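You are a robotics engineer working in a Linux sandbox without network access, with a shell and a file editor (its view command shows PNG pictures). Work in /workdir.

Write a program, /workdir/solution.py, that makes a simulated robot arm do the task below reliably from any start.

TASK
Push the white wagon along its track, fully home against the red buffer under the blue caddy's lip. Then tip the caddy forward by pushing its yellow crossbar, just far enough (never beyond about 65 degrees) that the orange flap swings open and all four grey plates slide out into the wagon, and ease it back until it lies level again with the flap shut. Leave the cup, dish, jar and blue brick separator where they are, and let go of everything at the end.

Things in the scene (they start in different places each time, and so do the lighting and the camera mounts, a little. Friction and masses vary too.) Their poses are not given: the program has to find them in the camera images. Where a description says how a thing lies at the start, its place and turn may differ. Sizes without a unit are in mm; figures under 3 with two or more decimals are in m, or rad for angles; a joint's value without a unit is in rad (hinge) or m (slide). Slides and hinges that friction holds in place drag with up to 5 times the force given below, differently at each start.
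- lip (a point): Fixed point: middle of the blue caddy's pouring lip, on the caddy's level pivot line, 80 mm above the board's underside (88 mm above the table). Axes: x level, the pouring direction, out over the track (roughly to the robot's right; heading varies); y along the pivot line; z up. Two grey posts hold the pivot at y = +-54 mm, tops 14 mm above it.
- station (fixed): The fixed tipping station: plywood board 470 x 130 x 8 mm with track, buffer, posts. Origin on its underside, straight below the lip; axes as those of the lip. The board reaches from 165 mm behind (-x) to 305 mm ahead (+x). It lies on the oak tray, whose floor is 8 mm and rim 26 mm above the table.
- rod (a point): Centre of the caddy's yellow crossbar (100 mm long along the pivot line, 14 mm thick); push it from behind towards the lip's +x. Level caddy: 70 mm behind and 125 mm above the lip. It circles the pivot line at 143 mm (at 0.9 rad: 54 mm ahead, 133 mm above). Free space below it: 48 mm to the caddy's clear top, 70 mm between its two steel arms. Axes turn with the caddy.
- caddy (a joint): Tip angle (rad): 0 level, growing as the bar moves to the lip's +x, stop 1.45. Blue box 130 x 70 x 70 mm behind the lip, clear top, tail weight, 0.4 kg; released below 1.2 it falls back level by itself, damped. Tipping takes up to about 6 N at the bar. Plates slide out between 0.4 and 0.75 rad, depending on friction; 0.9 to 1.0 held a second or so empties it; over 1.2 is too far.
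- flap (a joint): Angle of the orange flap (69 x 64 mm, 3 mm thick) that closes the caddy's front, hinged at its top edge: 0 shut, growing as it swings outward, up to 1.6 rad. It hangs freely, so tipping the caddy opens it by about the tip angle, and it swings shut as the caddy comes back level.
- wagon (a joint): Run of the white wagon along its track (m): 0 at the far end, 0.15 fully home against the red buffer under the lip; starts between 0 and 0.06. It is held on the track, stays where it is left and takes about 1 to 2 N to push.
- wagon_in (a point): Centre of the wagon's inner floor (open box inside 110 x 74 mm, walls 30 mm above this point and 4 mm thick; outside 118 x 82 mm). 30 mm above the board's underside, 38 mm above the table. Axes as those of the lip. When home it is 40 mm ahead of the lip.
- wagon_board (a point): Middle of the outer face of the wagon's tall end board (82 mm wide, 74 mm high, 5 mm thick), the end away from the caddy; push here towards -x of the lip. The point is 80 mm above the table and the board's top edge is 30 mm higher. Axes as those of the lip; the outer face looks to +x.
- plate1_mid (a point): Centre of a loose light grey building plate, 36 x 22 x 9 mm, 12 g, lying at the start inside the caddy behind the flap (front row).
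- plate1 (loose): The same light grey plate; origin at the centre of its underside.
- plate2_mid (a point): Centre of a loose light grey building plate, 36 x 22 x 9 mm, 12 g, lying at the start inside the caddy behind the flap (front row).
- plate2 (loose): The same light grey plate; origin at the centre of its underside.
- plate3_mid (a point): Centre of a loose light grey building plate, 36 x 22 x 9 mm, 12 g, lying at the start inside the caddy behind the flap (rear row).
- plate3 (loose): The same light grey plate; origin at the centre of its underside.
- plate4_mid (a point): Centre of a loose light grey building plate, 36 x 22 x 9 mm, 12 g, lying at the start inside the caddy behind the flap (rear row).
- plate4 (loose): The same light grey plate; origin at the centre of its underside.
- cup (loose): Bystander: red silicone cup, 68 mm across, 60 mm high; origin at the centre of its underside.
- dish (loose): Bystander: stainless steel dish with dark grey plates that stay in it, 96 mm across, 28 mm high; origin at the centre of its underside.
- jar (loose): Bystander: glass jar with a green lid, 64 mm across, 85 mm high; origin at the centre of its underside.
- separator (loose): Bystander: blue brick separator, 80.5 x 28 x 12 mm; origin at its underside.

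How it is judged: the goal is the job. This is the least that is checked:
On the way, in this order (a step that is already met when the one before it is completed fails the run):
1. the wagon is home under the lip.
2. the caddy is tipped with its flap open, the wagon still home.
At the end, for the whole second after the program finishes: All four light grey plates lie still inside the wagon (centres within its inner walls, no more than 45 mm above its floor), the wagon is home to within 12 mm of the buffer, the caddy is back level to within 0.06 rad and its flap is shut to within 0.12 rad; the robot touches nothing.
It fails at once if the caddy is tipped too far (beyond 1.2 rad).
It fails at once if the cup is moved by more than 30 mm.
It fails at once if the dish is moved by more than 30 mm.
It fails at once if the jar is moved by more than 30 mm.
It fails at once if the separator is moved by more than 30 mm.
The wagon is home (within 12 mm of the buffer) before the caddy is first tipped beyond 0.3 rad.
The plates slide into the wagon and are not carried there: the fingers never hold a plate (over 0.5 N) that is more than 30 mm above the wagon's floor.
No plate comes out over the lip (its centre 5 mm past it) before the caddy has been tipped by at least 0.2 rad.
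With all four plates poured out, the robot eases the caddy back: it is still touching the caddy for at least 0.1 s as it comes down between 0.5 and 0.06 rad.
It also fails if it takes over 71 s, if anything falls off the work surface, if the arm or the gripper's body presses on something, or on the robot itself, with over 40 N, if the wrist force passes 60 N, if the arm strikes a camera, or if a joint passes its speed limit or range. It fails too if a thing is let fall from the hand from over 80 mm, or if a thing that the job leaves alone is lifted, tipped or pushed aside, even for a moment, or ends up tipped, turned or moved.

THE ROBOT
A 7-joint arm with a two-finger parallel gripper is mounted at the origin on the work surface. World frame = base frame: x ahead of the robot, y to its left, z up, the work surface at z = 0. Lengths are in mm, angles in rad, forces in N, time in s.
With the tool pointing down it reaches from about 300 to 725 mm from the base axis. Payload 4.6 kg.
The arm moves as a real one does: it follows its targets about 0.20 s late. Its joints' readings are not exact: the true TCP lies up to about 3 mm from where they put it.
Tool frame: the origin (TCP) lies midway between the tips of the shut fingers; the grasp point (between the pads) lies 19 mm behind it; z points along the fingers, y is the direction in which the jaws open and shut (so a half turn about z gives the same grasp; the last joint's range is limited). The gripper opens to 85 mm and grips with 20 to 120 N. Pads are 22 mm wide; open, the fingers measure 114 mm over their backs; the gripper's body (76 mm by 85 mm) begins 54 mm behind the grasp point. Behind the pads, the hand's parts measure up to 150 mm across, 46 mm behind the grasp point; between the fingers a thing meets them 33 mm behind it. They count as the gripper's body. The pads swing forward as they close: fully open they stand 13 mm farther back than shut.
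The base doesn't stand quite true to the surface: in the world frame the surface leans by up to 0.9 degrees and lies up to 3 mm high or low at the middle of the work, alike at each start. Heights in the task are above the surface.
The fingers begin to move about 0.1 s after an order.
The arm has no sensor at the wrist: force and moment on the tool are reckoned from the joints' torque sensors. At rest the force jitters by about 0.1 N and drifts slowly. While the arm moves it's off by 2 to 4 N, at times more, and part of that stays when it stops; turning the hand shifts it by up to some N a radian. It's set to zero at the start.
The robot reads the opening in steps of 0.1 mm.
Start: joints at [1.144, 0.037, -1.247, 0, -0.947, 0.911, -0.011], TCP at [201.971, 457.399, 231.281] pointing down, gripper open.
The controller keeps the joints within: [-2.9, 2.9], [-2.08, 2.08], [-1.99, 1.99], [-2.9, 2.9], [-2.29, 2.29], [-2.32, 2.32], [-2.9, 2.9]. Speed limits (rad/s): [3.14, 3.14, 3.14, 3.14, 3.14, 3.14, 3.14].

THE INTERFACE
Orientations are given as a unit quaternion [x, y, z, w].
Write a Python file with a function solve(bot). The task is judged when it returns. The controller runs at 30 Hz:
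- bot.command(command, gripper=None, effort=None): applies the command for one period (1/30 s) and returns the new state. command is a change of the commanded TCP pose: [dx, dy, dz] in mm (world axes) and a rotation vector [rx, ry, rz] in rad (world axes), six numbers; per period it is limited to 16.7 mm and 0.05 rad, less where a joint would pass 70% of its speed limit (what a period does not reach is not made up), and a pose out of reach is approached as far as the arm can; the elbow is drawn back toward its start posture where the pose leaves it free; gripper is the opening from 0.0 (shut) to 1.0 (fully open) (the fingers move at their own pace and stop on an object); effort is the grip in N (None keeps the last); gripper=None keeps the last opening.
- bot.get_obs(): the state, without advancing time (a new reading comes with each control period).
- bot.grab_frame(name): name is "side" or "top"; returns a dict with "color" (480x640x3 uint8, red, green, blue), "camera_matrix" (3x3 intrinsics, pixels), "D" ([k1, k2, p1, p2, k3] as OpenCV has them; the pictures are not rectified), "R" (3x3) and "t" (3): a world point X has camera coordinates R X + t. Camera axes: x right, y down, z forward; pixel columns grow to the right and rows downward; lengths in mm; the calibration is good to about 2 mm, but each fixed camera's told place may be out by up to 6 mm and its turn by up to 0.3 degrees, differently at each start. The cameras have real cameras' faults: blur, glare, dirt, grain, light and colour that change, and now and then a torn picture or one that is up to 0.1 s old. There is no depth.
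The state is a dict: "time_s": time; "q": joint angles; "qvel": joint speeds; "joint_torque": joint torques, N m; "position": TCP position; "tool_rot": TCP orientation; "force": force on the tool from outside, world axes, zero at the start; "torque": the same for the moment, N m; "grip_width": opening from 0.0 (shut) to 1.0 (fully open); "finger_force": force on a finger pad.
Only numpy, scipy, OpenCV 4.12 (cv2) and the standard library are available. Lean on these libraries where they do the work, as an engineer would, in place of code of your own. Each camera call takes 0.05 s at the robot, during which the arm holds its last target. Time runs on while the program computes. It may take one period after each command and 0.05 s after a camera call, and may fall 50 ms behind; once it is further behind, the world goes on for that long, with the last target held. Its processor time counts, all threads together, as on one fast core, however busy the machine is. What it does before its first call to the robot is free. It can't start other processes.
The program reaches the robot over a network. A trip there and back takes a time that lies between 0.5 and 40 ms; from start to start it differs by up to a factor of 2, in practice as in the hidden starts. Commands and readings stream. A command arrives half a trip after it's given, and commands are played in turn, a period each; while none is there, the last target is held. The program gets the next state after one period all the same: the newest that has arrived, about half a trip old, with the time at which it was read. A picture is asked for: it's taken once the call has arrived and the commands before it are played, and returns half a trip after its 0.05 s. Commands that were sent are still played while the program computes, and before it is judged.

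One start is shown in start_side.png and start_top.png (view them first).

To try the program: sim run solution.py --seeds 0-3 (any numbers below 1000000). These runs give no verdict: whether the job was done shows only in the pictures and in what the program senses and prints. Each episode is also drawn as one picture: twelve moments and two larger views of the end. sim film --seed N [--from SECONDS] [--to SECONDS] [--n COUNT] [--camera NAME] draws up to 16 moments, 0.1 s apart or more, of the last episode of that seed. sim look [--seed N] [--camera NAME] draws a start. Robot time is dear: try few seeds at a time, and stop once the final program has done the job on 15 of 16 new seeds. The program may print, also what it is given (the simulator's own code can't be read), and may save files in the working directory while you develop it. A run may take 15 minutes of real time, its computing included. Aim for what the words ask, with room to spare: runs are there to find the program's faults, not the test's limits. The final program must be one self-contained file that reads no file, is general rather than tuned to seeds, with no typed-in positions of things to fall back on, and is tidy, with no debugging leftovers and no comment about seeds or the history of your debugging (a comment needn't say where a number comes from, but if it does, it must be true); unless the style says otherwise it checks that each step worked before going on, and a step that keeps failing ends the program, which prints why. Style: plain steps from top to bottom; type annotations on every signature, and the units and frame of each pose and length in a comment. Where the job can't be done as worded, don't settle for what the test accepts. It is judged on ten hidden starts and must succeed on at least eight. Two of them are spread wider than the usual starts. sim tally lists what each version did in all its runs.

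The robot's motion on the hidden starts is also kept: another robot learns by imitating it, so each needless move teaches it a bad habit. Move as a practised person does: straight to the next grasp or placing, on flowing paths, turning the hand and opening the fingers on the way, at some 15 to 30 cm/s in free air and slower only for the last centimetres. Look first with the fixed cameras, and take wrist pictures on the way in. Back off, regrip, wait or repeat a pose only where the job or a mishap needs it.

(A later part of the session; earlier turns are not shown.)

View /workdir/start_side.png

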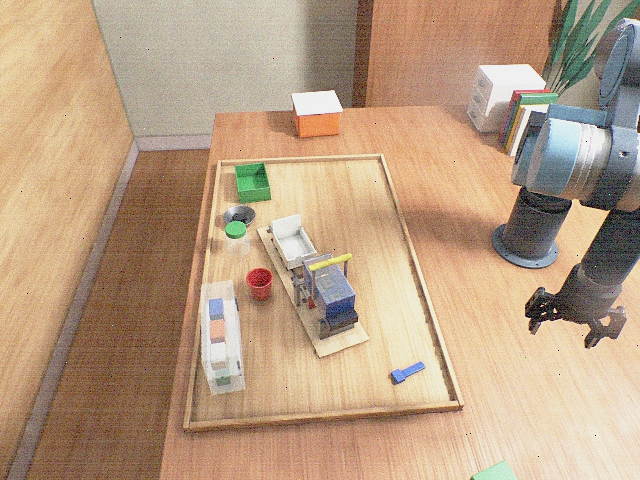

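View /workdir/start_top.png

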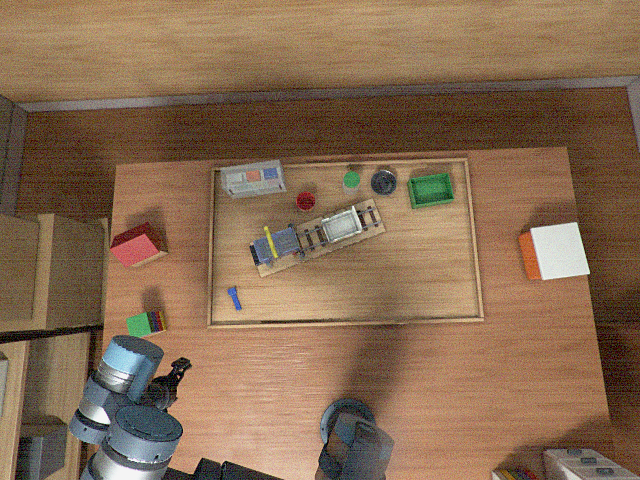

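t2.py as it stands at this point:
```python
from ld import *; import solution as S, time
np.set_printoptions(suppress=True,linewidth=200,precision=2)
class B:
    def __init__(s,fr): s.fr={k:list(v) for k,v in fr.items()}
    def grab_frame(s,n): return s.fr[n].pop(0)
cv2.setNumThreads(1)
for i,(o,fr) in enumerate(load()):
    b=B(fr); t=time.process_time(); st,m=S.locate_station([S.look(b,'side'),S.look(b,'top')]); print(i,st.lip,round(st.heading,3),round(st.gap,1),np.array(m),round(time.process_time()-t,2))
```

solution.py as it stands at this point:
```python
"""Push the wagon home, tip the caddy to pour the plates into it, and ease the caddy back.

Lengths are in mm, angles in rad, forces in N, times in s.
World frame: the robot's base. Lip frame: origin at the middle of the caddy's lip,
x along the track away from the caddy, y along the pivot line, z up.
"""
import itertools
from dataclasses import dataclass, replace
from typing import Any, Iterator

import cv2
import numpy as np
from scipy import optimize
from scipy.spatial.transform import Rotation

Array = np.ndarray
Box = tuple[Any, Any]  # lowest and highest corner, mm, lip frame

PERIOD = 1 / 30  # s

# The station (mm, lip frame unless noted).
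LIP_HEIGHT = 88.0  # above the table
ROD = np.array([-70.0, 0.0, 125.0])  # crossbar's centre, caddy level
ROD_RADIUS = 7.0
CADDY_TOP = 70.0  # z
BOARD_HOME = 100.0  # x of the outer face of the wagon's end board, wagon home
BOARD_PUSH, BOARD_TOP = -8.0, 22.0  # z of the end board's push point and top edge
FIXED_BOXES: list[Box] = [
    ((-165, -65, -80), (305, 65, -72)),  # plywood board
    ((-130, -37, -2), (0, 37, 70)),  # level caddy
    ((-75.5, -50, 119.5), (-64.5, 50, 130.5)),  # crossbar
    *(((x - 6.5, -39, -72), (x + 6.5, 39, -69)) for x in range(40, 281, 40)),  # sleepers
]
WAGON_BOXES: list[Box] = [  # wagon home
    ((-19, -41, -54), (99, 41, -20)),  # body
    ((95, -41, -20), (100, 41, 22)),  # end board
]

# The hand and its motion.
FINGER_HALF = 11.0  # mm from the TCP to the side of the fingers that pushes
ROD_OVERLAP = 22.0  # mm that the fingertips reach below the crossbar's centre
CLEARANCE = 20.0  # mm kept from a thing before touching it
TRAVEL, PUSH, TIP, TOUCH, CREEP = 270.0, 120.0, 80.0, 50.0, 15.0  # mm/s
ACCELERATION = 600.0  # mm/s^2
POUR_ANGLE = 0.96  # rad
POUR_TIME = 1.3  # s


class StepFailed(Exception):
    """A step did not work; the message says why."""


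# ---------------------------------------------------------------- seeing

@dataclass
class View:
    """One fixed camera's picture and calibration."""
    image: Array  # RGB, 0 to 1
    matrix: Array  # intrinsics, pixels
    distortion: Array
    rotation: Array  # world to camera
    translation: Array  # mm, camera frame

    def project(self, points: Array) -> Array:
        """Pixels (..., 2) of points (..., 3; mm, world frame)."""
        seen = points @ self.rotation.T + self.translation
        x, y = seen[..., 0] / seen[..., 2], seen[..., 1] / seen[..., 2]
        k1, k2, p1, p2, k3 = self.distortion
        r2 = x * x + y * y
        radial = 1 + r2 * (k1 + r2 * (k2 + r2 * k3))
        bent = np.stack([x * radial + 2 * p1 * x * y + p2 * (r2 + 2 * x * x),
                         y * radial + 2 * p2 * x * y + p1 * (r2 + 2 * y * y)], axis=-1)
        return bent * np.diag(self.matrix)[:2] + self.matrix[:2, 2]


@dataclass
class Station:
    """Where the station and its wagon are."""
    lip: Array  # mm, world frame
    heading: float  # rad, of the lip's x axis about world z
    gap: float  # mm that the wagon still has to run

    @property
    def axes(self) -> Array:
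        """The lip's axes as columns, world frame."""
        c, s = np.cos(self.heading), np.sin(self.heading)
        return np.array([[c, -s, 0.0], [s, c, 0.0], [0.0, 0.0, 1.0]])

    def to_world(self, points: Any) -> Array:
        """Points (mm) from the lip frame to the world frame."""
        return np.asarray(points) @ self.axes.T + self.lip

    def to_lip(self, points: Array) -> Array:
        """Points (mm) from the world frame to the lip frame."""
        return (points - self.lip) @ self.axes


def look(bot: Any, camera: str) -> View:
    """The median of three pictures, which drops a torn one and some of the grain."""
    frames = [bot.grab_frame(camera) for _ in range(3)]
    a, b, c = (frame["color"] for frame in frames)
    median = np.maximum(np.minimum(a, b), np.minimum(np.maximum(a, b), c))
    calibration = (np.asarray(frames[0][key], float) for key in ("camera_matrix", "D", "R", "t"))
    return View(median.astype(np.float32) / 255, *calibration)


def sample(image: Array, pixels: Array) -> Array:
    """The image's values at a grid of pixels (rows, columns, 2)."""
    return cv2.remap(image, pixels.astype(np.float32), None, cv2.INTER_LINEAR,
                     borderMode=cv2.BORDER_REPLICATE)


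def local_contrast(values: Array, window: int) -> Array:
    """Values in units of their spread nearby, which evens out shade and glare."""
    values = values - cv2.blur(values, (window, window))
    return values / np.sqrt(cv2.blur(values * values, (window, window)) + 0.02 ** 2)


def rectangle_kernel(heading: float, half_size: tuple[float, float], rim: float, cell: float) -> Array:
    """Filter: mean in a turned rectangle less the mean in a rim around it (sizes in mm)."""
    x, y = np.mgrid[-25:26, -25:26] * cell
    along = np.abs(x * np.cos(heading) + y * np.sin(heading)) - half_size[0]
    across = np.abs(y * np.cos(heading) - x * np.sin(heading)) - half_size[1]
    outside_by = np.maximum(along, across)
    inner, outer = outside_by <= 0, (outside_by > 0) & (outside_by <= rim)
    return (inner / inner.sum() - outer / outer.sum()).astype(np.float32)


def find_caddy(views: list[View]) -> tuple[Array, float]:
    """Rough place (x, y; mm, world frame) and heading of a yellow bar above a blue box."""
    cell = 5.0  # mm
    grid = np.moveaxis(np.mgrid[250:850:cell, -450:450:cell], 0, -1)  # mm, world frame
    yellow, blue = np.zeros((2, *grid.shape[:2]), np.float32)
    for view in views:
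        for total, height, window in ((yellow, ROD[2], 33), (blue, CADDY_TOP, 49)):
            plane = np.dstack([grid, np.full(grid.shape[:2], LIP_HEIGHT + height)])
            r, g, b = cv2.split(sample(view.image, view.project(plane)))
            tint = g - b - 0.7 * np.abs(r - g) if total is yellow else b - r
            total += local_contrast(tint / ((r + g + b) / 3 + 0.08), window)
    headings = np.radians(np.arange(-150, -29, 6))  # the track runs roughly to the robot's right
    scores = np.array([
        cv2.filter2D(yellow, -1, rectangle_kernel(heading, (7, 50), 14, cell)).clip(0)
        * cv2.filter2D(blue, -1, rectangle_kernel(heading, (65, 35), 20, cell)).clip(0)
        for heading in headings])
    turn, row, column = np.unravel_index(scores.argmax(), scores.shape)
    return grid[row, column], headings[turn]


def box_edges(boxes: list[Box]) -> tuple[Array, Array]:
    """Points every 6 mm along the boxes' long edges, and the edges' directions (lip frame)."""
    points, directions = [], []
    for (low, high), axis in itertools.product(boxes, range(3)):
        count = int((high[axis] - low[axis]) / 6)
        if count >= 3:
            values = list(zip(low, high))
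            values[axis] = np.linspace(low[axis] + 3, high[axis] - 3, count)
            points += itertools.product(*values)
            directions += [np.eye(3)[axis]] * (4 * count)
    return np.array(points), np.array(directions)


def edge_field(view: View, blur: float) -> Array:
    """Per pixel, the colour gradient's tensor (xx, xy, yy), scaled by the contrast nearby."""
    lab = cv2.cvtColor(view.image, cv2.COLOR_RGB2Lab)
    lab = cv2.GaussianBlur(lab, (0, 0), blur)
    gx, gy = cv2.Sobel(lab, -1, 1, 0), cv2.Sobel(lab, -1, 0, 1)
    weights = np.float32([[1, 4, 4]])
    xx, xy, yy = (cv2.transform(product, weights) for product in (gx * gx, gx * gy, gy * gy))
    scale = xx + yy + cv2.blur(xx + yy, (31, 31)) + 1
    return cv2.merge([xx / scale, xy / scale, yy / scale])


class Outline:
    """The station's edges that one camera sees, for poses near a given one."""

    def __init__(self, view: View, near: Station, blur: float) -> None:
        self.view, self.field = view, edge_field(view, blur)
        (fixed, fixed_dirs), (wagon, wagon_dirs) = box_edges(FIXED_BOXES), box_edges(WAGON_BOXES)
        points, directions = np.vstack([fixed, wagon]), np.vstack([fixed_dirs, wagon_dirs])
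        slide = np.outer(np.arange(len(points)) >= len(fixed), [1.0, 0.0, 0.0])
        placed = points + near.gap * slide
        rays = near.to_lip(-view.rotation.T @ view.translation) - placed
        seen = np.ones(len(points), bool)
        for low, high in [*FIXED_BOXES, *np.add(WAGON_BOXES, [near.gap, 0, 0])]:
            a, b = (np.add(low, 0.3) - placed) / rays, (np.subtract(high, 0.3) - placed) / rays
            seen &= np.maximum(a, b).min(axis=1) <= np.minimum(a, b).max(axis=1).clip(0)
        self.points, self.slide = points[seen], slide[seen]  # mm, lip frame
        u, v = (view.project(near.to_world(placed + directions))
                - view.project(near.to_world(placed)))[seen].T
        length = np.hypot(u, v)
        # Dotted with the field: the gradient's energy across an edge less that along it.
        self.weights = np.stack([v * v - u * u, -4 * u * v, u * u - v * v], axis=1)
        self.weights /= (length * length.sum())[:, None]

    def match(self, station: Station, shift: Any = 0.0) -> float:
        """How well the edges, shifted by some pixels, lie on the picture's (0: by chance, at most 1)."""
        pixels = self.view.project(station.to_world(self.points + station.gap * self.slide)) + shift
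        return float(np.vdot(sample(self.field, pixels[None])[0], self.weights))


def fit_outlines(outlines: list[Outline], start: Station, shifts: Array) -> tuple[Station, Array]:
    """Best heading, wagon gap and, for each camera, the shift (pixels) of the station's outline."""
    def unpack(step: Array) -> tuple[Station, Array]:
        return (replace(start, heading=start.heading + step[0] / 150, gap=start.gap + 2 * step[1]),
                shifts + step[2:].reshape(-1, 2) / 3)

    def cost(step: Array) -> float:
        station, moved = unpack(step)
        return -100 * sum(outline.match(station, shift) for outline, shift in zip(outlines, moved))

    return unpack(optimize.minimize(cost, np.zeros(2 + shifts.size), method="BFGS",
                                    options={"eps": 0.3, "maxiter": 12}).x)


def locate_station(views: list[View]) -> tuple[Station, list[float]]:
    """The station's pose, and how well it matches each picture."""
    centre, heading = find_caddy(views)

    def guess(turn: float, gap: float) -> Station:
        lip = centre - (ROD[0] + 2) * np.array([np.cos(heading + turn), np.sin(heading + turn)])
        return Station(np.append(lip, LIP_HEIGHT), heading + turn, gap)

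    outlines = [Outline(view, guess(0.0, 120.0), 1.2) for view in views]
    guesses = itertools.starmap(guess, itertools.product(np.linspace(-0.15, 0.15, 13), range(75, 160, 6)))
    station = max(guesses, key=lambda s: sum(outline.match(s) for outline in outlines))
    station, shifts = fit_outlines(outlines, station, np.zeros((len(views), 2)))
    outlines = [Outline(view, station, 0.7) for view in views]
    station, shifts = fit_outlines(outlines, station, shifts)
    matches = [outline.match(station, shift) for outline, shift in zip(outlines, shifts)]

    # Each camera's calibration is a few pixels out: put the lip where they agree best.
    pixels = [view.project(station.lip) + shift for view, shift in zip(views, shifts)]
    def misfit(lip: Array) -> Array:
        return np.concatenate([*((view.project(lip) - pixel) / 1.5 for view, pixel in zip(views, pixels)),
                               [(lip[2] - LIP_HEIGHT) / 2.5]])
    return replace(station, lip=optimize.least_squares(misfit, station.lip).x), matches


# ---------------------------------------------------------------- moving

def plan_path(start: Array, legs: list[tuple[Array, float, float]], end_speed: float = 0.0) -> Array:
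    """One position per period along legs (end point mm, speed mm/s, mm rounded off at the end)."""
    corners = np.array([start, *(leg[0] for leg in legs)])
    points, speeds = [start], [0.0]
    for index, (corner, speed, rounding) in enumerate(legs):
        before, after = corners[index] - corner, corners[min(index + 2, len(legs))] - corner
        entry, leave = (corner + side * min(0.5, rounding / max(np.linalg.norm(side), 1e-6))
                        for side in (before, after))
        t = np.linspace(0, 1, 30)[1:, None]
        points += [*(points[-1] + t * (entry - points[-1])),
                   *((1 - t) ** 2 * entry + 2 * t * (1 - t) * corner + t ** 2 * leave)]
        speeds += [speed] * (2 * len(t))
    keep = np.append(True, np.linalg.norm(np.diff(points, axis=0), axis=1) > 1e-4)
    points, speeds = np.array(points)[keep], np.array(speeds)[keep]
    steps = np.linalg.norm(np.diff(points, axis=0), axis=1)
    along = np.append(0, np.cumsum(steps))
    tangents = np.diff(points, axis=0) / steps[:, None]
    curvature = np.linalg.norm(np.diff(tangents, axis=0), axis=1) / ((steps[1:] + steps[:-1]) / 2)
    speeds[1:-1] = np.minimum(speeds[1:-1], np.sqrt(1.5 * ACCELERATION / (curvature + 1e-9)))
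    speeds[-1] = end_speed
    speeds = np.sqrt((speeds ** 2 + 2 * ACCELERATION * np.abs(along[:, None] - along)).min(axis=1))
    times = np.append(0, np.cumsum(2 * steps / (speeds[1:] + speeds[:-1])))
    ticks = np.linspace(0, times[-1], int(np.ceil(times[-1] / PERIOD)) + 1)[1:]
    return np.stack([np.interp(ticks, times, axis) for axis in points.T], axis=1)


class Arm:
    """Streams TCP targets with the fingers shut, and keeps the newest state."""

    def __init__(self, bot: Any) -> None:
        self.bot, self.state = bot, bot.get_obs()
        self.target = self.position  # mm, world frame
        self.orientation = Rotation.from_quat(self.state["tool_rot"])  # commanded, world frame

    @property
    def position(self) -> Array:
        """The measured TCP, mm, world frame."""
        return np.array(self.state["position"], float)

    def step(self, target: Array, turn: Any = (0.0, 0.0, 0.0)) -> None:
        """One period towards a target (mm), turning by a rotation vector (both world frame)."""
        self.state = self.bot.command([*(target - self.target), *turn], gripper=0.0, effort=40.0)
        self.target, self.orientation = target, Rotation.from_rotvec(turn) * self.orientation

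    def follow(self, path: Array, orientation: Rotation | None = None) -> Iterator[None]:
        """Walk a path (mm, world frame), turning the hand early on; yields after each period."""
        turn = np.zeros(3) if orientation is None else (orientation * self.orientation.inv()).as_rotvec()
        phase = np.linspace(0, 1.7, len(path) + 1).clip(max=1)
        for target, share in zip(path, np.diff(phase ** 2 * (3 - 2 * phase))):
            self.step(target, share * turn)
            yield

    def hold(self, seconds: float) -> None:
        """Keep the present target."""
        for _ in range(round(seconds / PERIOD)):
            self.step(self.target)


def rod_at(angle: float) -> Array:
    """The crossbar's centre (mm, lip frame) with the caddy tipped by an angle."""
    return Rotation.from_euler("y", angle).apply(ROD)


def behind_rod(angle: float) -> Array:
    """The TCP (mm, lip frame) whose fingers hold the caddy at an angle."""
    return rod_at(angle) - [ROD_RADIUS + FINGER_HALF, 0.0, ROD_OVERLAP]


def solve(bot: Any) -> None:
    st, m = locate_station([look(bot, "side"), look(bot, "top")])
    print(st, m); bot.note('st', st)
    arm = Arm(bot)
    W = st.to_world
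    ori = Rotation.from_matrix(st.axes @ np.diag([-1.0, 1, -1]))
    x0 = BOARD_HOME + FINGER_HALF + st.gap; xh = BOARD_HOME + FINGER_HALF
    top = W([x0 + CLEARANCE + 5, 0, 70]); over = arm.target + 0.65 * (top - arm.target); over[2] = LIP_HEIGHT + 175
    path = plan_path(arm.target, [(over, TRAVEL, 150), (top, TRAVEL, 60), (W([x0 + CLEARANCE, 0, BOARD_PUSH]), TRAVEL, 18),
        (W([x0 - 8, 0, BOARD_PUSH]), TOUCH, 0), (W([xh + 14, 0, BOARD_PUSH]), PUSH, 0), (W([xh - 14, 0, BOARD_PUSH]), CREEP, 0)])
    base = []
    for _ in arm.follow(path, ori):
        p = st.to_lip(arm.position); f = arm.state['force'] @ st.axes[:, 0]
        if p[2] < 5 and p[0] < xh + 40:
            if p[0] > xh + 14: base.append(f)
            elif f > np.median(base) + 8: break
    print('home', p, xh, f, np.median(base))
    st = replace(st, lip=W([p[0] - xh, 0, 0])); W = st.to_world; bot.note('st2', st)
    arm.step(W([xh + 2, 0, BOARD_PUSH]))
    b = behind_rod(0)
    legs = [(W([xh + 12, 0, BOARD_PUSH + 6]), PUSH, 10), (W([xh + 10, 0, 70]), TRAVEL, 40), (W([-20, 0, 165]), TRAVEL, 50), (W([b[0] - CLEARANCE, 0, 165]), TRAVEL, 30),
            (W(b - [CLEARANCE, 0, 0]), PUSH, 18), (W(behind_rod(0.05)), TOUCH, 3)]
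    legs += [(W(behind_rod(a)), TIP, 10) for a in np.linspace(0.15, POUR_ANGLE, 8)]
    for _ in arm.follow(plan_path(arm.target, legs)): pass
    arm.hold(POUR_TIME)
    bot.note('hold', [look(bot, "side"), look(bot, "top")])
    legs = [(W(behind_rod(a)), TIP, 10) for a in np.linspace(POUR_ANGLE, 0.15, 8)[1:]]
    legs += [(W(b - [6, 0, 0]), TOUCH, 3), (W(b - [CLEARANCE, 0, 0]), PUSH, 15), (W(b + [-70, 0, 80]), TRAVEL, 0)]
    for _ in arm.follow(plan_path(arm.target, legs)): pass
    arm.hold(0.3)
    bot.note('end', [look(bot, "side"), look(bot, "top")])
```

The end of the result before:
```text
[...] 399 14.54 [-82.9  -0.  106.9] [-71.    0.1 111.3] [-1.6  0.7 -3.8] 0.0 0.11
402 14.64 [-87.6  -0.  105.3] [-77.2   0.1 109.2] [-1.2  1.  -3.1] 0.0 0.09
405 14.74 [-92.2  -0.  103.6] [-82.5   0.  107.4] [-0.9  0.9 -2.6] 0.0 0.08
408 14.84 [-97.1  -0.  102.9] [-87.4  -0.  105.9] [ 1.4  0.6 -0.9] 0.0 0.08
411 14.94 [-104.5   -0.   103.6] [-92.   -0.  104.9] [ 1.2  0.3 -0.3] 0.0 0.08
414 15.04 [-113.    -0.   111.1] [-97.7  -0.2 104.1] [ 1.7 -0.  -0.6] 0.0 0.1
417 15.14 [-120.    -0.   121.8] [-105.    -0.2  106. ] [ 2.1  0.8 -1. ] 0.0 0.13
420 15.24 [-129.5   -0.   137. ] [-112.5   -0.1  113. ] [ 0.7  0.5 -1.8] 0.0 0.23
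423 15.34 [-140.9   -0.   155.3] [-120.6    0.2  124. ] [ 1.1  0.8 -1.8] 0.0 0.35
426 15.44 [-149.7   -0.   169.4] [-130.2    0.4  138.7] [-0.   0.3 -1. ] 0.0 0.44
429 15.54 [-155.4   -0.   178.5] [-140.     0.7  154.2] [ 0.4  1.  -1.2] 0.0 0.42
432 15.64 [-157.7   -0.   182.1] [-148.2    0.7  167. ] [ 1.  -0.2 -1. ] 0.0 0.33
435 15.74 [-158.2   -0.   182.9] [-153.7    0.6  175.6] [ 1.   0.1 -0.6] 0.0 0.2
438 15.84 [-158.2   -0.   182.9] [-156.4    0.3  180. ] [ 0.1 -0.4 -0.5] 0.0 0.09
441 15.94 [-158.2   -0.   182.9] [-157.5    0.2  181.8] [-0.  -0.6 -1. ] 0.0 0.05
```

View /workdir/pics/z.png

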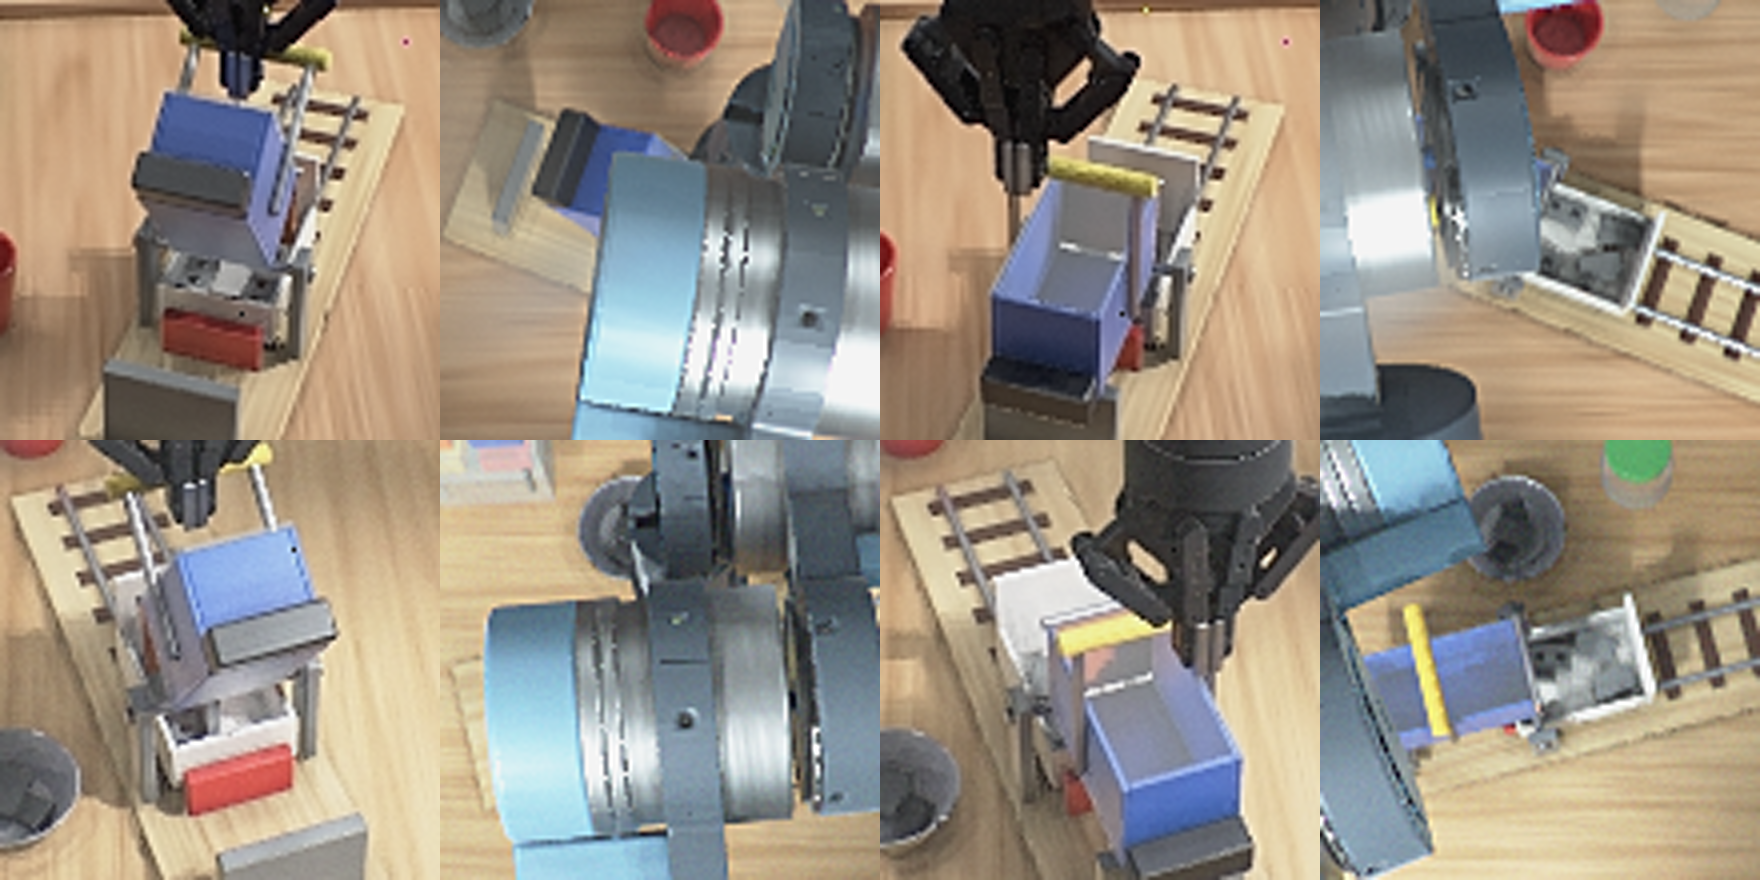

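```bash
cd /workdir; cat > reach.py <<'E'
import numpy as np
def solve(bot):
    np.set_printoptions(precision=2,suppress=True)
    c=bot.get_obs()['position'].copy()
    def go(p,v,pr=False):
        nonlocal c
        p=np.array(p,float); n=int(np.linalg.norm(p-c)/v*30); d=(p-c)/n
        for i in range(n):
            o=bot.command([*d,0,0,0],gripper=0.); c=c+d
            if pr and i%8==0: print(round(np.hypot(*c[:2])),round(np.hypot(*o['position'][:2])),o['position'][2].round(),o['q'],abs(o['qvel']).max().round(2),o['tool_rot'])
    go([300,-20,260],250); go([260,-420,130],250); go([440,-690,130],100,True)
E
sim run reach.py --seeds 0
```

```text
seed 0: ran (8.14 s)
  peaks (forces smoothed over 0.04 s; joint_speed as a share of its limit): {'wrist_N': 1.26, 'joint_speed': 0.47}
  printed:
    497 461 144.0 [-0.97 -0.08 -1.54  0.   -0.98  0.71 -2.13] 0.59 [0.84 0.55 0.   0.  ]
    524 501 132.0 [-1.02  0.05 -1.45  0.   -0.91  0.74 -2.18] 0.36 [ 0.84  0.55  0.   -0.  ]
    551 529 130.0 [-1.02  0.13 -1.37  0.   -0.87  0.77 -2.18] 0.32 [0.84 0.55 0.   0.  ]
    578 556 130.0 [-1.02  0.22 -1.28  0.   -0.83  0.81 -2.18] 0.33 [0.84 0.55 0.   0.  ]
    604 583 130.0 [-1.02  0.3  -1.19  0.   -0.79  0.86 -2.18] 0.35 [0.84 0.55 0.   0.  ]
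    631 610 130.0 [-1.02  0.39 -1.1   0.   -0.75  0.9  -2.18] 0.37 [0.84 0.55 0.   0.  ]
    658 637 130.0 [-1.02  0.48 -0.99  0.   -0.71  0.96 -2.17] 0.4 [0.84 0.55 0.   0.  ]
    685 663 131.0 [-1.02  0.58 -0.88  0.   -0.66  1.02 -2.17] 0.43 [0.84 0.55 0.   0.  ]
    711 690 131.0 [-1.02  0.68 -0.76  0.   -0.61  1.09 -2.17] 0.48 [0.84 0.55 0.   0.  ]
    738 717 131.0 [-1.01  0.79 -0.62  0.   -0.55  1.18 -2.17] 0.56 [ 0.84  0.55  0.   -0.  ]
    765 744 131.0 [-1.01  0.92 -0.46  0.   -0.46  1.3  -2.17] 0.69 [ 0.84  0.55  0.   -0.  ]
    792 772 131.0 [-1.01  1.11 -0.23  0.   -0.32  1.49 -2.17] 1.18 [ 0.84  0.55  0.   -0.  ]
    818 791 128.0 [-1.01  1.29 -0.03  0.   -0.05  1.76 -2.17] 0.39 [ 0.84  0.55 -0.    0.  ]
seed 0 drawn, picture: /workdir/pics/film_19_0.png
1 run
```

```bash
cd /workdir; cat > solution.py <<'E'
"""Push the wagon home, tip the caddy to pour the plates into it, and ease the caddy back.

Lengths are in mm, angles in rad, forces in N, times in s.
World frame: the robot's base. Lip frame: origin at the middle of the caddy's lip,
x along the track away from the caddy, y along the pivot line, z up.
"""
import itertools
from dataclasses import dataclass, replace
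from typing import Any, Iterator

import cv2
import numpy as np
from numpy.typing import ArrayLike
from scipy import optimize
from scipy.spatial.transform import Rotation

Array = np.ndarray
Box = tuple[ArrayLike, ArrayLike]  # lowest and highest corner, mm, lip frame
Leg = tuple[Array, float, float]  # end point (mm, world frame), speed (mm/s), corner rounding (mm)

PERIOD = 1 / 30  # s
CAMERAS = ("side", "top")

# The station (mm, lip frame unless noted).
LIP_HEIGHT = 88.0  # above the table
ROD = np.array([-70.0, 0.0, 125.0])  # crossbar's centre, caddy level
ROD_RADIUS = 7.0
CADDY_TOP = 70.0  # z
BOARD_HOME = 100.0  # x of the outer face of the wagon's end board, wagon home
BOARD_PUSH = -8.0  # z of the end board's push point
BASE_BOXES: list[Box] = [
    ((-165, -65, -80), (305, 65, -72)),  # plywood board
    *(((x - 6.5, -39, -72), (x + 6.5, 39, -69)) for x in range(40, 281, 40)),  # sleepers
]
CADDY_BOXES: list[Box] = [  # caddy level
    ((-130, -37, -2), (0, 37, 70)),  # blue box
    ((-75.5, -50, 119.5), (-64.5, 50, 130.5)),  # crossbar
]
WAGON_BOXES: list[Box] = [  # wagon home
    ((-19, -41, -54), (99, 41, -20)),  # body
    ((95, -41, -20), (100, 41, 22)),  # end board
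]

# The hand and its motion.
FINGER_HALF = 11.0  # mm from the TCP to the side of the fingers that pushes
HOME_X = BOARD_HOME + FINGER_HALF  # mm, lip frame: the TCP's x with the wagon pushed home
OVER_ROD = ROD[2] + 40.0  # mm, lip frame: the TCP's z when crossing over the crossbar
ROD_OVERLAP = 24.0  # mm that the fingertips reach below the level crossbar's centre
CLEARANCE = 20.0  # mm kept from a thing before touching it
SIGHT_ERROR = 14.0  # mm that a thing may lie from where it is seen
UPRIGHT_REACH = 715.0  # mm from the base axis; beyond this the hand leans outward
TRAVEL, PUSH, TIP, TOUCH, CREEP = 270.0, 130.0, 80.0, 50.0, 18.0  # mm/s
ACCELERATION = 600.0  # mm/s^2
BUFFER_FORCE = 7.0  # N above the wagon's drag
FORCE_LIMIT = 35.0  # N
POUR_ANGLE = 0.96  # rad
POUR_TIME = 1.3  # s


class StepFailed(Exception):
    """A step did not work; the message says why."""


# ---------------------------------------------------------------- seeing

@dataclass
class View:
    """One fixed camera's picture and calibration."""
    image: Array  # RGB, 0 to 1
    matrix: Array  # intrinsics, pixels
    distortion: Array
    rotation: Array  # world frame to camera frame
    translation: Array  # mm, camera frame
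    shift: Array  # pixels: correction of the calibration around the station

    def project(self, points: Array) -> Array:
        """Pixels (..., 2) of points (..., 3; mm, world frame).

        Written out because cv2.projectPoints, with its Jacobians, is slow on large grids.
        """
        seen = points @ self.rotation.T + self.translation
        x, y = seen[..., 0] / seen[..., 2], seen[..., 1] / seen[..., 2]
        k1, k2, p1, p2, k3 = self.distortion
        r2 = x * x + y * y
        radial = 1 + r2 * (k1 + r2 * (k2 + r2 * k3))
        bent = np.stack([x * radial + 2 * p1 * x * y + p2 * (r2 + 2 * x * x),
                         y * radial + 2 * p2 * x * y + p1 * (r2 + 2 * y * y)], axis=-1)
        return bent * np.diag(self.matrix)[:2] + self.matrix[:2, 2] + self.shift


@dataclass
class Station:
    """Where the station and its wagon are."""
    lip: Array  # mm, world frame
    heading: float  # rad, of the lip's x axis about world z
    gap: float  # mm that the wagon still has to run

    @property
    def axes(self) -> Array:
        """The lip's axes as columns, world frame."""
        c, s = np.cos(self.heading), np.sin(self.heading)
        return np.array([[c, -s, 0.0], [s, c, 0.0], [0.0, 0.0, 1.0]])

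    def to_world(self, points: ArrayLike) -> Array:
        """Points (mm) from the lip frame to the world frame."""
        return np.asarray(points) @ self.axes.T + self.lip

    def to_lip(self, points: Array) -> Array:
        """Points (mm) from the world frame to the lip frame."""
        return (points - self.lip) @ self.axes


def look(bot: Any, camera: str, shift: ArrayLike = (0.0, 0.0)) -> View:
    """The median of three pictures, which drops a torn one and some of the grain."""
    frames = [bot.grab_frame(camera) for _ in range(3)]
    a, b, c = (frame["color"] for frame in frames)
    median = np.maximum(np.minimum(a, b), np.minimum(np.maximum(a, b), c))
    calibration = (np.asarray(frames[0][key], float) for key in ("camera_matrix", "D", "R", "t"))
    return View(median.astype(np.float32) / 255, *calibration, np.asarray(shift))


def sample(image: Array, pixels: Array) -> Array:
    """The image's values at a grid of pixels (rows, columns, 2)."""
    return cv2.remap(image, pixels.astype(np.float32), None, cv2.INTER_LINEAR,
                     borderMode=cv2.BORDER_REPLICATE)


def local_contrast(values: Array, window: int) -> Array:
    """Values in units of their spread nearby, which evens out shade and glare."""
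    values = values - cv2.blur(values, (window, window))
    return values / np.sqrt(cv2.blur(values * values, (window, window)) + 0.02 ** 2)


def rectangle_kernel(heading: float, half_size: tuple[float, float], rim: float, cell: float) -> Array:
    """Filter: the mean in a turned rectangle less the mean in a rim around it (sizes in mm)."""
    x, y = np.mgrid[-25:26, -25:26] * cell
    along = np.abs(x * np.cos(heading) + y * np.sin(heading)) - half_size[0]
    across = np.abs(y * np.cos(heading) - x * np.sin(heading)) - half_size[1]
    outside_by = np.maximum(along, across)
    inner, outer = outside_by <= 0, (outside_by > 0) & (outside_by <= rim)
    return (inner / inner.sum() - outer / outer.sum()).astype(np.float32)


def find_caddy(views: list[View]) -> tuple[Array, float]:
    """Rough place (x, y; mm, world frame) and heading of a yellow bar above a blue box."""
    cell = 5.0  # mm
    grid = np.moveaxis(np.mgrid[250:850:cell, -450:450:cell], 0, -1)  # mm, world frame

    def channels(view: View, z: float) -> Array:
        """Red, green and blue over brightness, on the level plane at z (mm, lip frame)."""
        plane = np.dstack([grid, np.full(grid.shape[:2], LIP_HEIGHT + z)])
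        colours = np.array(cv2.split(sample(view.image, view.project(plane))))
        return colours / (colours.mean(axis=0) + 0.08)

    yellow = sum(local_contrast(g - b - 0.7 * np.abs(r - g), 33)
                 for r, g, b in (channels(view, ROD[2]) for view in views))
    blue = sum(local_contrast(b - r, 49) for r, _, b in (channels(view, CADDY_TOP) for view in views))
    headings = np.radians(np.arange(-150, -29, 6))  # the track runs roughly to the robot's right
    scores = np.array([
        cv2.filter2D(yellow, -1, rectangle_kernel(heading, (7, 50), 14, cell)).clip(0)
        * cv2.filter2D(blue, -1, rectangle_kernel(heading, (65, 35), 20, cell)).clip(0)
        for heading in headings])
    turn, row, column = np.unravel_index(scores.argmax(), scores.shape)
    return grid[row, column], headings[turn]


def box_edges(boxes: list[Box]) -> Array:
    """Pairs of points 1 mm apart (count, 2, 3; mm, lip frame), every 6 mm along the boxes' long edges."""
    pairs = []
    for (low, high), axis in itertools.product(boxes, range(3)):
        count = int((high[axis] - low[axis]) / 6)
        if count >= 3:
            values = list(zip(low, high))
            values[axis] = np.linspace(low[axis] + 3, high[axis] - 3, count)
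            points = np.array(list(itertools.product(*values)))
            pairs.append(np.stack([points, points + np.eye(3)[axis]], axis=1))
    return np.concatenate(pairs)


def in_sight(points: Array, eye: Array, boxes: list[Box]) -> Array:
    """Which points no box hides from the eye (all mm, in one frame)."""
    seen = np.ones(len(points), bool)
    for low, high in boxes:
        a = (np.add(low, 0.3) - points) / (eye - points)
        b = (np.subtract(high, 0.3) - points) / (eye - points)
        seen &= np.maximum(a, b).min(axis=1) <= np.minimum(a, b).max(axis=1).clip(0)
    return seen


class EdgeMap:
    """A view's colour edges, to match the edges of a model against."""

    def __init__(self, view: View, blur: float = 0.7) -> None:
        self.view = view
        self.eye = -view.rotation.T @ view.translation  # mm, world frame
        lab = cv2.GaussianBlur(cv2.cvtColor(view.image, cv2.COLOR_RGB2Lab), (0, 0), blur)
        gx, gy = cv2.Sobel(lab, -1, 1, 0), cv2.Sobel(lab, -1, 0, 1)
        xx, xy, yy = (cv2.transform(product, np.float32([[1, 4, 4]]))
                      for product in (gx * gx, gx * gy, gy * gy))
        scale = xx + yy + cv2.blur(xx + yy, (31, 31)) + 1
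        self.field = cv2.merge([(xx - yy) / scale, 2 * xy / scale])  # gradient, its angle doubled

    def match(self, edges: Array, shift: ArrayLike = 0.0) -> float:
        """How well edges (point pairs; mm, world frame), shifted by some pixels, fit: 0 by chance, at most 1."""
        pixels = self.view.project(edges) + shift
        u, v = (pixels[:, 1] - pixels[:, 0]).T
        length = np.hypot(u, v)
        cosine, sine = sample(self.field, pixels[None, :, 0])[0].T
        return float((((v * v - u * u) * cosine - 2 * u * v * sine) / length).sum() / length.sum())


class Outline:
    """The edges of the whole station, caddy level, that one camera sees from poses near a given one."""

    def __init__(self, view: View, near: Station, blur: float) -> None:
        self.edge_map = EdgeMap(view, blur)
        eye, run = near.to_lip(self.edge_map.eye), np.array([near.gap, 0.0, 0.0])
        boxes = [*BASE_BOXES, *CADDY_BOXES, *(WAGON_BOXES + run)]
        fixed, wagon = box_edges(BASE_BOXES + CADDY_BOXES), box_edges(WAGON_BOXES)
        self.fixed = fixed[in_sight(fixed[:, 0], eye, boxes)]  # mm, lip frame
        self.wagon = wagon[in_sight(wagon[:, 0] + run, eye, boxes)]  # mm, lip frame, wagon home

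    def match(self, station: Station, shift: ArrayLike = 0.0) -> float:
        """How well the station, shifted by some pixels, fits the picture."""
        edges = np.concatenate([self.fixed, self.wagon + [station.gap, 0.0, 0.0]])
        return self.edge_map.match(station.to_world(edges), shift)


def fit_outlines(outlines: list[Outline], start: Station, shifts: Array) -> tuple[Station, Array]:
    """Best heading, wagon gap and, for each camera, shift (pixels) of the station's outline."""
    def unpack(step: Array) -> tuple[Station, Array]:
        return (replace(start, heading=start.heading + step[0] / 150, gap=start.gap + 2 * step[1]),
                shifts + step[2:].reshape(-1, 2) / 3)

    def cost(step: Array) -> float:
        station, moved = unpack(step)
        return -100 * sum(outline.match(station, shift) for outline, shift in zip(outlines, moved))

    return unpack(optimize.minimize(cost, np.zeros(2 + shifts.size), method="BFGS",
                                    options={"eps": 0.3, "maxiter": 12}).x)


def fit_station(views: list[View]) -> tuple[Station, list[View], float]:
    """The station, the views corrected to agree with it, and its mean match with them."""
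    centre, heading = find_caddy(views)

    def guess(turn: float, gap: float) -> Station:
        lip = centre - ROD[0] * np.array([np.cos(heading + turn), np.sin(heading + turn)])
        return Station(np.append(lip, LIP_HEIGHT), heading + turn, gap)

    outlines = [Outline(view, guess(0.0, 120.0), blur=1.2) for view in views]
    guesses = (guess(turn, gap) for turn in np.linspace(-0.15, 0.15, 13) for gap in range(75, 160, 6))
    station = max(guesses, key=lambda tried: sum(outline.match(tried) for outline in outlines))
    station, shifts = fit_outlines(outlines, station, np.zeros((len(views), 2)))
    outlines = [Outline(view, station, blur=0.7) for view in views]
    station, shifts = fit_outlines(outlines, station, shifts)
    match = np.mean([outline.match(station, shift) for outline, shift in zip(outlines, shifts)])

    # Each camera's calibration is a few pixels out: put the lip where they agree best.
    def offsets(lip: Array) -> Array:
        return shifts + [view.project(station.lip) - view.project(lip) for view in views]

    lip = optimize.least_squares(
        lambda tried: np.append(offsets(tried) / 1.5, (tried[2] - LIP_HEIGHT) / 2.5), station.lip).x
    corrected = [replace(view, shift=offset) for view, offset in zip(views, offsets(lip))]
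    return replace(station, lip=lip), corrected, float(match)


def caddy_angle(edge_maps: list[EdgeMap], station: Station) -> float:
    """The tip angle at which the caddy's edges fit the pictures best."""
    edges = box_edges(CADDY_BOXES)

    def match(angle: float) -> float:
        axes = station.axes @ Rotation.from_euler("y", angle).as_matrix()
        return sum(seen.match(edges[in_sight(edges[:, 0], (seen.eye - station.lip) @ axes, CADDY_BOXES)]
                              @ axes.T + station.lip) for seen in edge_maps)

    return float(max(np.arange(0.0, 1.3, 0.02), key=match))


def wagon_gap(edge_maps: list[EdgeMap], station: Station) -> float:
    """The distance from home (mm) at which the wagon's edges fit the pictures best, caddy level."""
    edges = box_edges(WAGON_BOXES)

    def match(gap: float) -> float:
        run = np.array([gap, 0.0, 0.0])
        moved, boxes = edges + run, [*CADDY_BOXES, *(WAGON_BOXES + run)]
        return sum(seen.match(station.to_world(moved[in_sight(moved[:, 0], station.to_lip(seen.eye), boxes)]))
                   for seen in edge_maps)

    return float(max(np.arange(-4.0, 60.0, 2.0), key=match))


# ---------------------------------------------------------------- moving

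def plan_path(start: Array, legs: list[Leg]) -> Array:
    """One position per period (mm, world frame) along the legs, from rest to rest, corners rounded."""
    corners = np.array([start, *(leg[0] for leg in legs), legs[-1][0]])
    points, speeds = [start], [0.0]
    t = np.linspace(0, 1, 30)[1:, None]
    for before, after, (corner, speed, rounding) in zip(corners, corners[2:], legs):
        entry, leave = (corner + side * min(0.5, rounding / max(np.linalg.norm(side), 1e-6))
                        for side in (before - corner, after - corner))
        points += [*(points[-1] + t * (entry - points[-1])),
                   *((1 - t) ** 2 * entry + 2 * t * (1 - t) * corner + t ** 2 * leave)]
        speeds += [speed] * (2 * len(t))
    distinct = np.append(True, np.linalg.norm(np.diff(points, axis=0), axis=1) > 1e-4)
    points, speeds = np.array(points)[distinct], np.array(speeds)[distinct]

    # Slow down for bends, and change speed no faster than the acceleration allows.
    steps = np.linalg.norm(np.diff(points, axis=0), axis=1)
    along = np.append(0, np.cumsum(steps))
    tangents = np.diff(points, axis=0) / steps[:, None]
    curvature = 2 * np.linalg.norm(np.diff(tangents, axis=0), axis=1) / (steps[1:] + steps[:-1])
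    speeds[1:-1] = np.minimum(speeds[1:-1], np.sqrt(1.5 * ACCELERATION / (curvature + 1e-9)))
    speeds[-1] = 0.0
    speeds = np.sqrt((speeds ** 2 + 2 * ACCELERATION * np.abs(along[:, None] - along)).min(axis=1))
    times = np.append(0, np.cumsum(2 * steps / (speeds[1:] + speeds[:-1])))
    ticks = np.linspace(0, times[-1], int(np.ceil(times[-1] / PERIOD)) + 1)[1:]
    return np.stack([np.interp(ticks, times, axis) for axis in points.T], axis=1)


class Arm:
    """Streams TCP targets with the fingers shut, and keeps the newest state."""

    def __init__(self, bot: Any) -> None:
        self.bot, self.state = bot, bot.get_obs()
        self.target = self.position  # commanded TCP, mm, world frame

    @property
    def position(self) -> Array:
        """The measured TCP, mm, world frame."""
        return np.array(self.state["position"], float)

    def step(self, target: Array, turn: ArrayLike = (0.0, 0.0, 0.0)) -> None:
        """One period towards a target (mm), turning by a rotation vector (both world frame)."""
        self.state = self.bot.command([*(target - self.target), *turn], gripper=0.0, effort=40.0)
        self.target = target

    def follow(self, legs: list[Leg], turn: ArrayLike = (0.0, 0.0, 0.0)) -> Iterator[None]:
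        """Travel along legs, turning early on by a rotation vector (world frame); yields each period."""
        path = plan_path(self.target, legs)
        phase = np.linspace(0, 2.5, len(path) + 1).clip(max=1)
        for target, share in zip(path, np.diff(phase ** 2 * (3 - 2 * phase))):
            self.step(target, share * np.asarray(turn))
            if np.linalg.norm(self.state["force"]) > FORCE_LIMIT:
                blocked_at = self.position
                for back in plan_path(self.target, [(blocked_at, TRAVEL, 0.0)]):
                    self.step(back)
                raise StepFailed(f"the hand is blocked at {blocked_at.round()} mm")
            yield

    def move(self, legs: list[Leg]) -> None:
        """Travel to the end of the legs."""
        for _ in self.follow(legs):
            pass

    def hold(self, seconds: float) -> None:
        """Keep the present target."""
        for _ in range(round(seconds / PERIOD)):
            self.step(self.target)


def behind_rod(angle: float) -> Array:
    """The TCP (mm, lip frame) that holds the caddy at an angle; the bar rolls on the fingers without rubbing."""
    centre = Rotation.from_euler("y", angle).apply(ROD)
    return centre + [-ROD_RADIUS - FINGER_HALF, 0.0, ROD_RADIUS * angle - ROD_OVERLAP]


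def pushing_orientation(station: Station) -> Rotation:
    """The hand pointing down with its flat side across the track, leaning if the station is far (world frame)."""
    ends = station.to_world([[HOME_X + station.gap + CLEARANCE, 0, 0], behind_rod(0.0) - [CLEARANCE, 0, 0]])
    lean = np.clip((np.hypot(ends[:, 0], ends[:, 1]).max() - UPRIGHT_REACH) / 300, 0.0, 0.25)
    return Rotation.from_euler("yxz", [np.pi, lean, station.heading])


# ---------------------------------------------------------------- the steps

def locate_station(bot: Any) -> tuple[Station, list[View]]:
    """Find the station and its wagon; also returns the corrected side and top views."""
    for _ in range(3):
        station, views, match = fit_station([look(bot, camera) for camera in CAMERAS])
        if match > 0.22:
            return station, views
    raise StepFailed(f"the station was not recognised in the pictures (match {match:.2f})")


def push_wagon_home(arm: Arm, station: Station) -> Station:
    """Push the end board until the buffer is felt; returns the station as placed by that touch."""
    at = station.to_world
    contact = HOME_X + station.gap  # mm, lip frame: the TCP's x on meeting the end board
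    above = at([contact + CLEARANCE + 5, 0, CADDY_TOP])
    start_x = station.to_lip(arm.target)[0]
    past_caddy = arm.target + (above - arm.target) * np.clip((60 - start_x) / (contact - start_x), 0.3, 0.75)
    past_caddy[2] = station.lip[2] + OVER_ROD
    legs = [(past_caddy, TRAVEL, 120.0),
            (above, TRAVEL, 60.0),
            (at([contact + CLEARANCE, 0, BOARD_PUSH]), TRAVEL, 18.0),
            (at([contact - 8, 0, BOARD_PUSH]), TOUCH, 0.0),
            (at([HOME_X + SIGHT_ERROR, 0, BOARD_PUSH]), PUSH, 0.0),
            (at([HOME_X - SIGHT_ERROR - 6, 0, BOARD_PUSH]), CREEP, 0.0)]
    turn = pushing_orientation(station) * Rotation.from_quat(arm.state["tool_rot"]).inv()
    drag: list[float] = []  # N along the track while the wagon rolls
    for _ in arm.follow(legs, turn.as_rotvec()):
        x, _, z = station.to_lip(arm.position)
        force = float(station.axes[:, 0] @ arm.state["force"])
        if z > BOARD_PUSH + 10 or x > HOME_X + 50:
            continue
        if x > HOME_X + SIGHT_ERROR:
            drag.append(force)
        elif force > np.median(drag) + BUFFER_FORCE:
            arm.step(at([x + 2, 0, BOARD_PUSH]))
            return replace(station, lip=at([x - HOME_X, 0, 0]), gap=0.0)
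    raise StepFailed("the wagon did not meet the buffer where it should")


def way_over_rod(station: Station) -> list[Leg]:
    """From the wagon's end board, up over the crossbar."""
    at = station.to_world
    return [(at([HOME_X + 12, 0, BOARD_PUSH + 6]), PUSH, 10.0),
            (at([HOME_X + 10, 0, CADDY_TOP]), TRAVEL, 40.0),
            (at([ROD[0] + 50, 0, OVER_ROD]), TRAVEL, 50.0)]


def tip_caddy(arm: Arm, station: Station, lead_in: list[Leg]) -> None:
    """Come down behind the crossbar and push it round to the pouring angle."""
    at = station.to_world
    ready = behind_rod(0.0) - [CLEARANCE, 0, 0]  # mm, lip frame
    arm.move([*lead_in,
              (at([ready[0], 0, OVER_ROD]), TRAVEL, 30.0),
              (at(ready), PUSH, 15.0),
              (at(behind_rod(0.0)), TOUCH, 3.0),
              (at(behind_rod(0.05)), TOUCH, 3.0),
              *((at(behind_rod(angle)), TIP, 10.0) for angle in np.linspace(0.15, POUR_ANGLE, 8))])


def watch_pour(bot: Any, arm: Arm, station: Station, side: View) -> float:
    """Hold the caddy while the plates slide out; returns its angle as the side camera sees it."""
    until = arm.state["time_s"] + POUR_TIME
    arm.hold(0.5)
    angle = caddy_angle([EdgeMap(look(bot, "side", side.shift))], station)
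    while arm.state["time_s"] < until:
        arm.hold(PERIOD)
    return angle


def ease_back(arm: Arm, station: Station) -> None:
    """Let the caddy down on the fingers, then draw the hand away, out of the top camera's way."""
    at = station.to_world
    free = behind_rod(0.0) - [CLEARANCE, 0, 0]  # mm, lip frame
    away = at([ROD[0] - 170, 0, OVER_ROD])
    away[0] = min(away[0], 500.0)  # mm, world frame: well within reach
    arm.move([*((at(behind_rod(angle)), TIP, 10.0) for angle in np.linspace(POUR_ANGLE, 0.15, 8)[1:]),
              (at(behind_rod(0.0)), TOUCH, 3.0),
              (at(free), TOUCH, 12.0),
              (at([free[0] - 30, 0, OVER_ROD - 15]), TRAVEL, 40.0),
              (away, TRAVEL, 0.0)])
    arm.hold(0.2)


def solve(bot: Any) -> None:
    seen, views = locate_station(bot); bot.note('st',seen); bot.n['shift']=[v.shift for v in views]
    arm = Arm(bot)
    felt = push_wagon_home(arm, seen); print('touch',seen.to_lip(felt.lip).round(1), seen)
    tip_caddy(arm, felt, way_over_rod(felt))
    print('angle',watch_pour(bot, arm, seen, views[0]))
    ease_back(arm, felt)
    after=[look(bot,c,v.shift) for c,v in zip(CAMERAS,views)]
    em=[EdgeMap(v) for v in after]
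    print(caddy_angle(em,seen),wagon_gap(em,seen))
E
sed -i 's/st,m=S.locate_station/st,_,m=S.fit_station/' t2.py; OMP_NUM_THREADS=1 python3 t2.py; python3 -c "
import solution as S,numpy as np
print(S.pushing_orientation(S.Station(np.array([760,0,88.]),-np.pi/2,100)).as_matrix().round(2))"
```

```text
0 [592.66 -41.46  88.02] -1.941 96.5 0.44871394928028513 0.87
1 [510.67 169.99  89.11] -1.231 118.9 0.42638757980970643 0.52
2 [624.85 118.25  87.23] -1.88 130.3 0.43152711954765277 0.53
3 [455.62 109.    87.96] -1.513 97.8 0.4389484866292049 0.57
4 [527.91 147.    87.53] -1.888 139.1 0.4634010830561222 0.38
5 [647.02  93.94  88.06] -1.738 119.7 0.45968030516325176 0.64
6 [613.17 155.    87.63] -1.665 146.8 0.42157726765946696 0.59
7 [494.32 102.1   87.39] -1.361 104.5 0.4345391398310846 0.56
8 [523.34  97.69  87.87] -1.778 144.6 0.4633383776087684 1.04
9 [538.56 200.94  88.97] -1.349 119.6 0.40493496522387284 0.57
10 [510.48  67.11  88.04] -1.926 129.8 0.4023483383611735 0.51
11 [515.39 224.77  88.48] -1.814 107.7 0.47883361901564037 0.52
12 [646.27  10.04  87.28] -1.839 115.9 0.4049537701360958 0.43
13 [537.49  79.15  88.9 ] -1.751 105.7 0.40017783530010975 0.47
14 [635.39 117.15  88.83] -1.295 134.0 0.3972598897424726 0.51
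15 [568.01  92.01  88.06] -1.918 128.2 0.38581112477515445 0.49
[[-0.    0.97  0.25]
 [ 1.    0.   -0.  ]
 [-0.    0.25 -0.97]]
```

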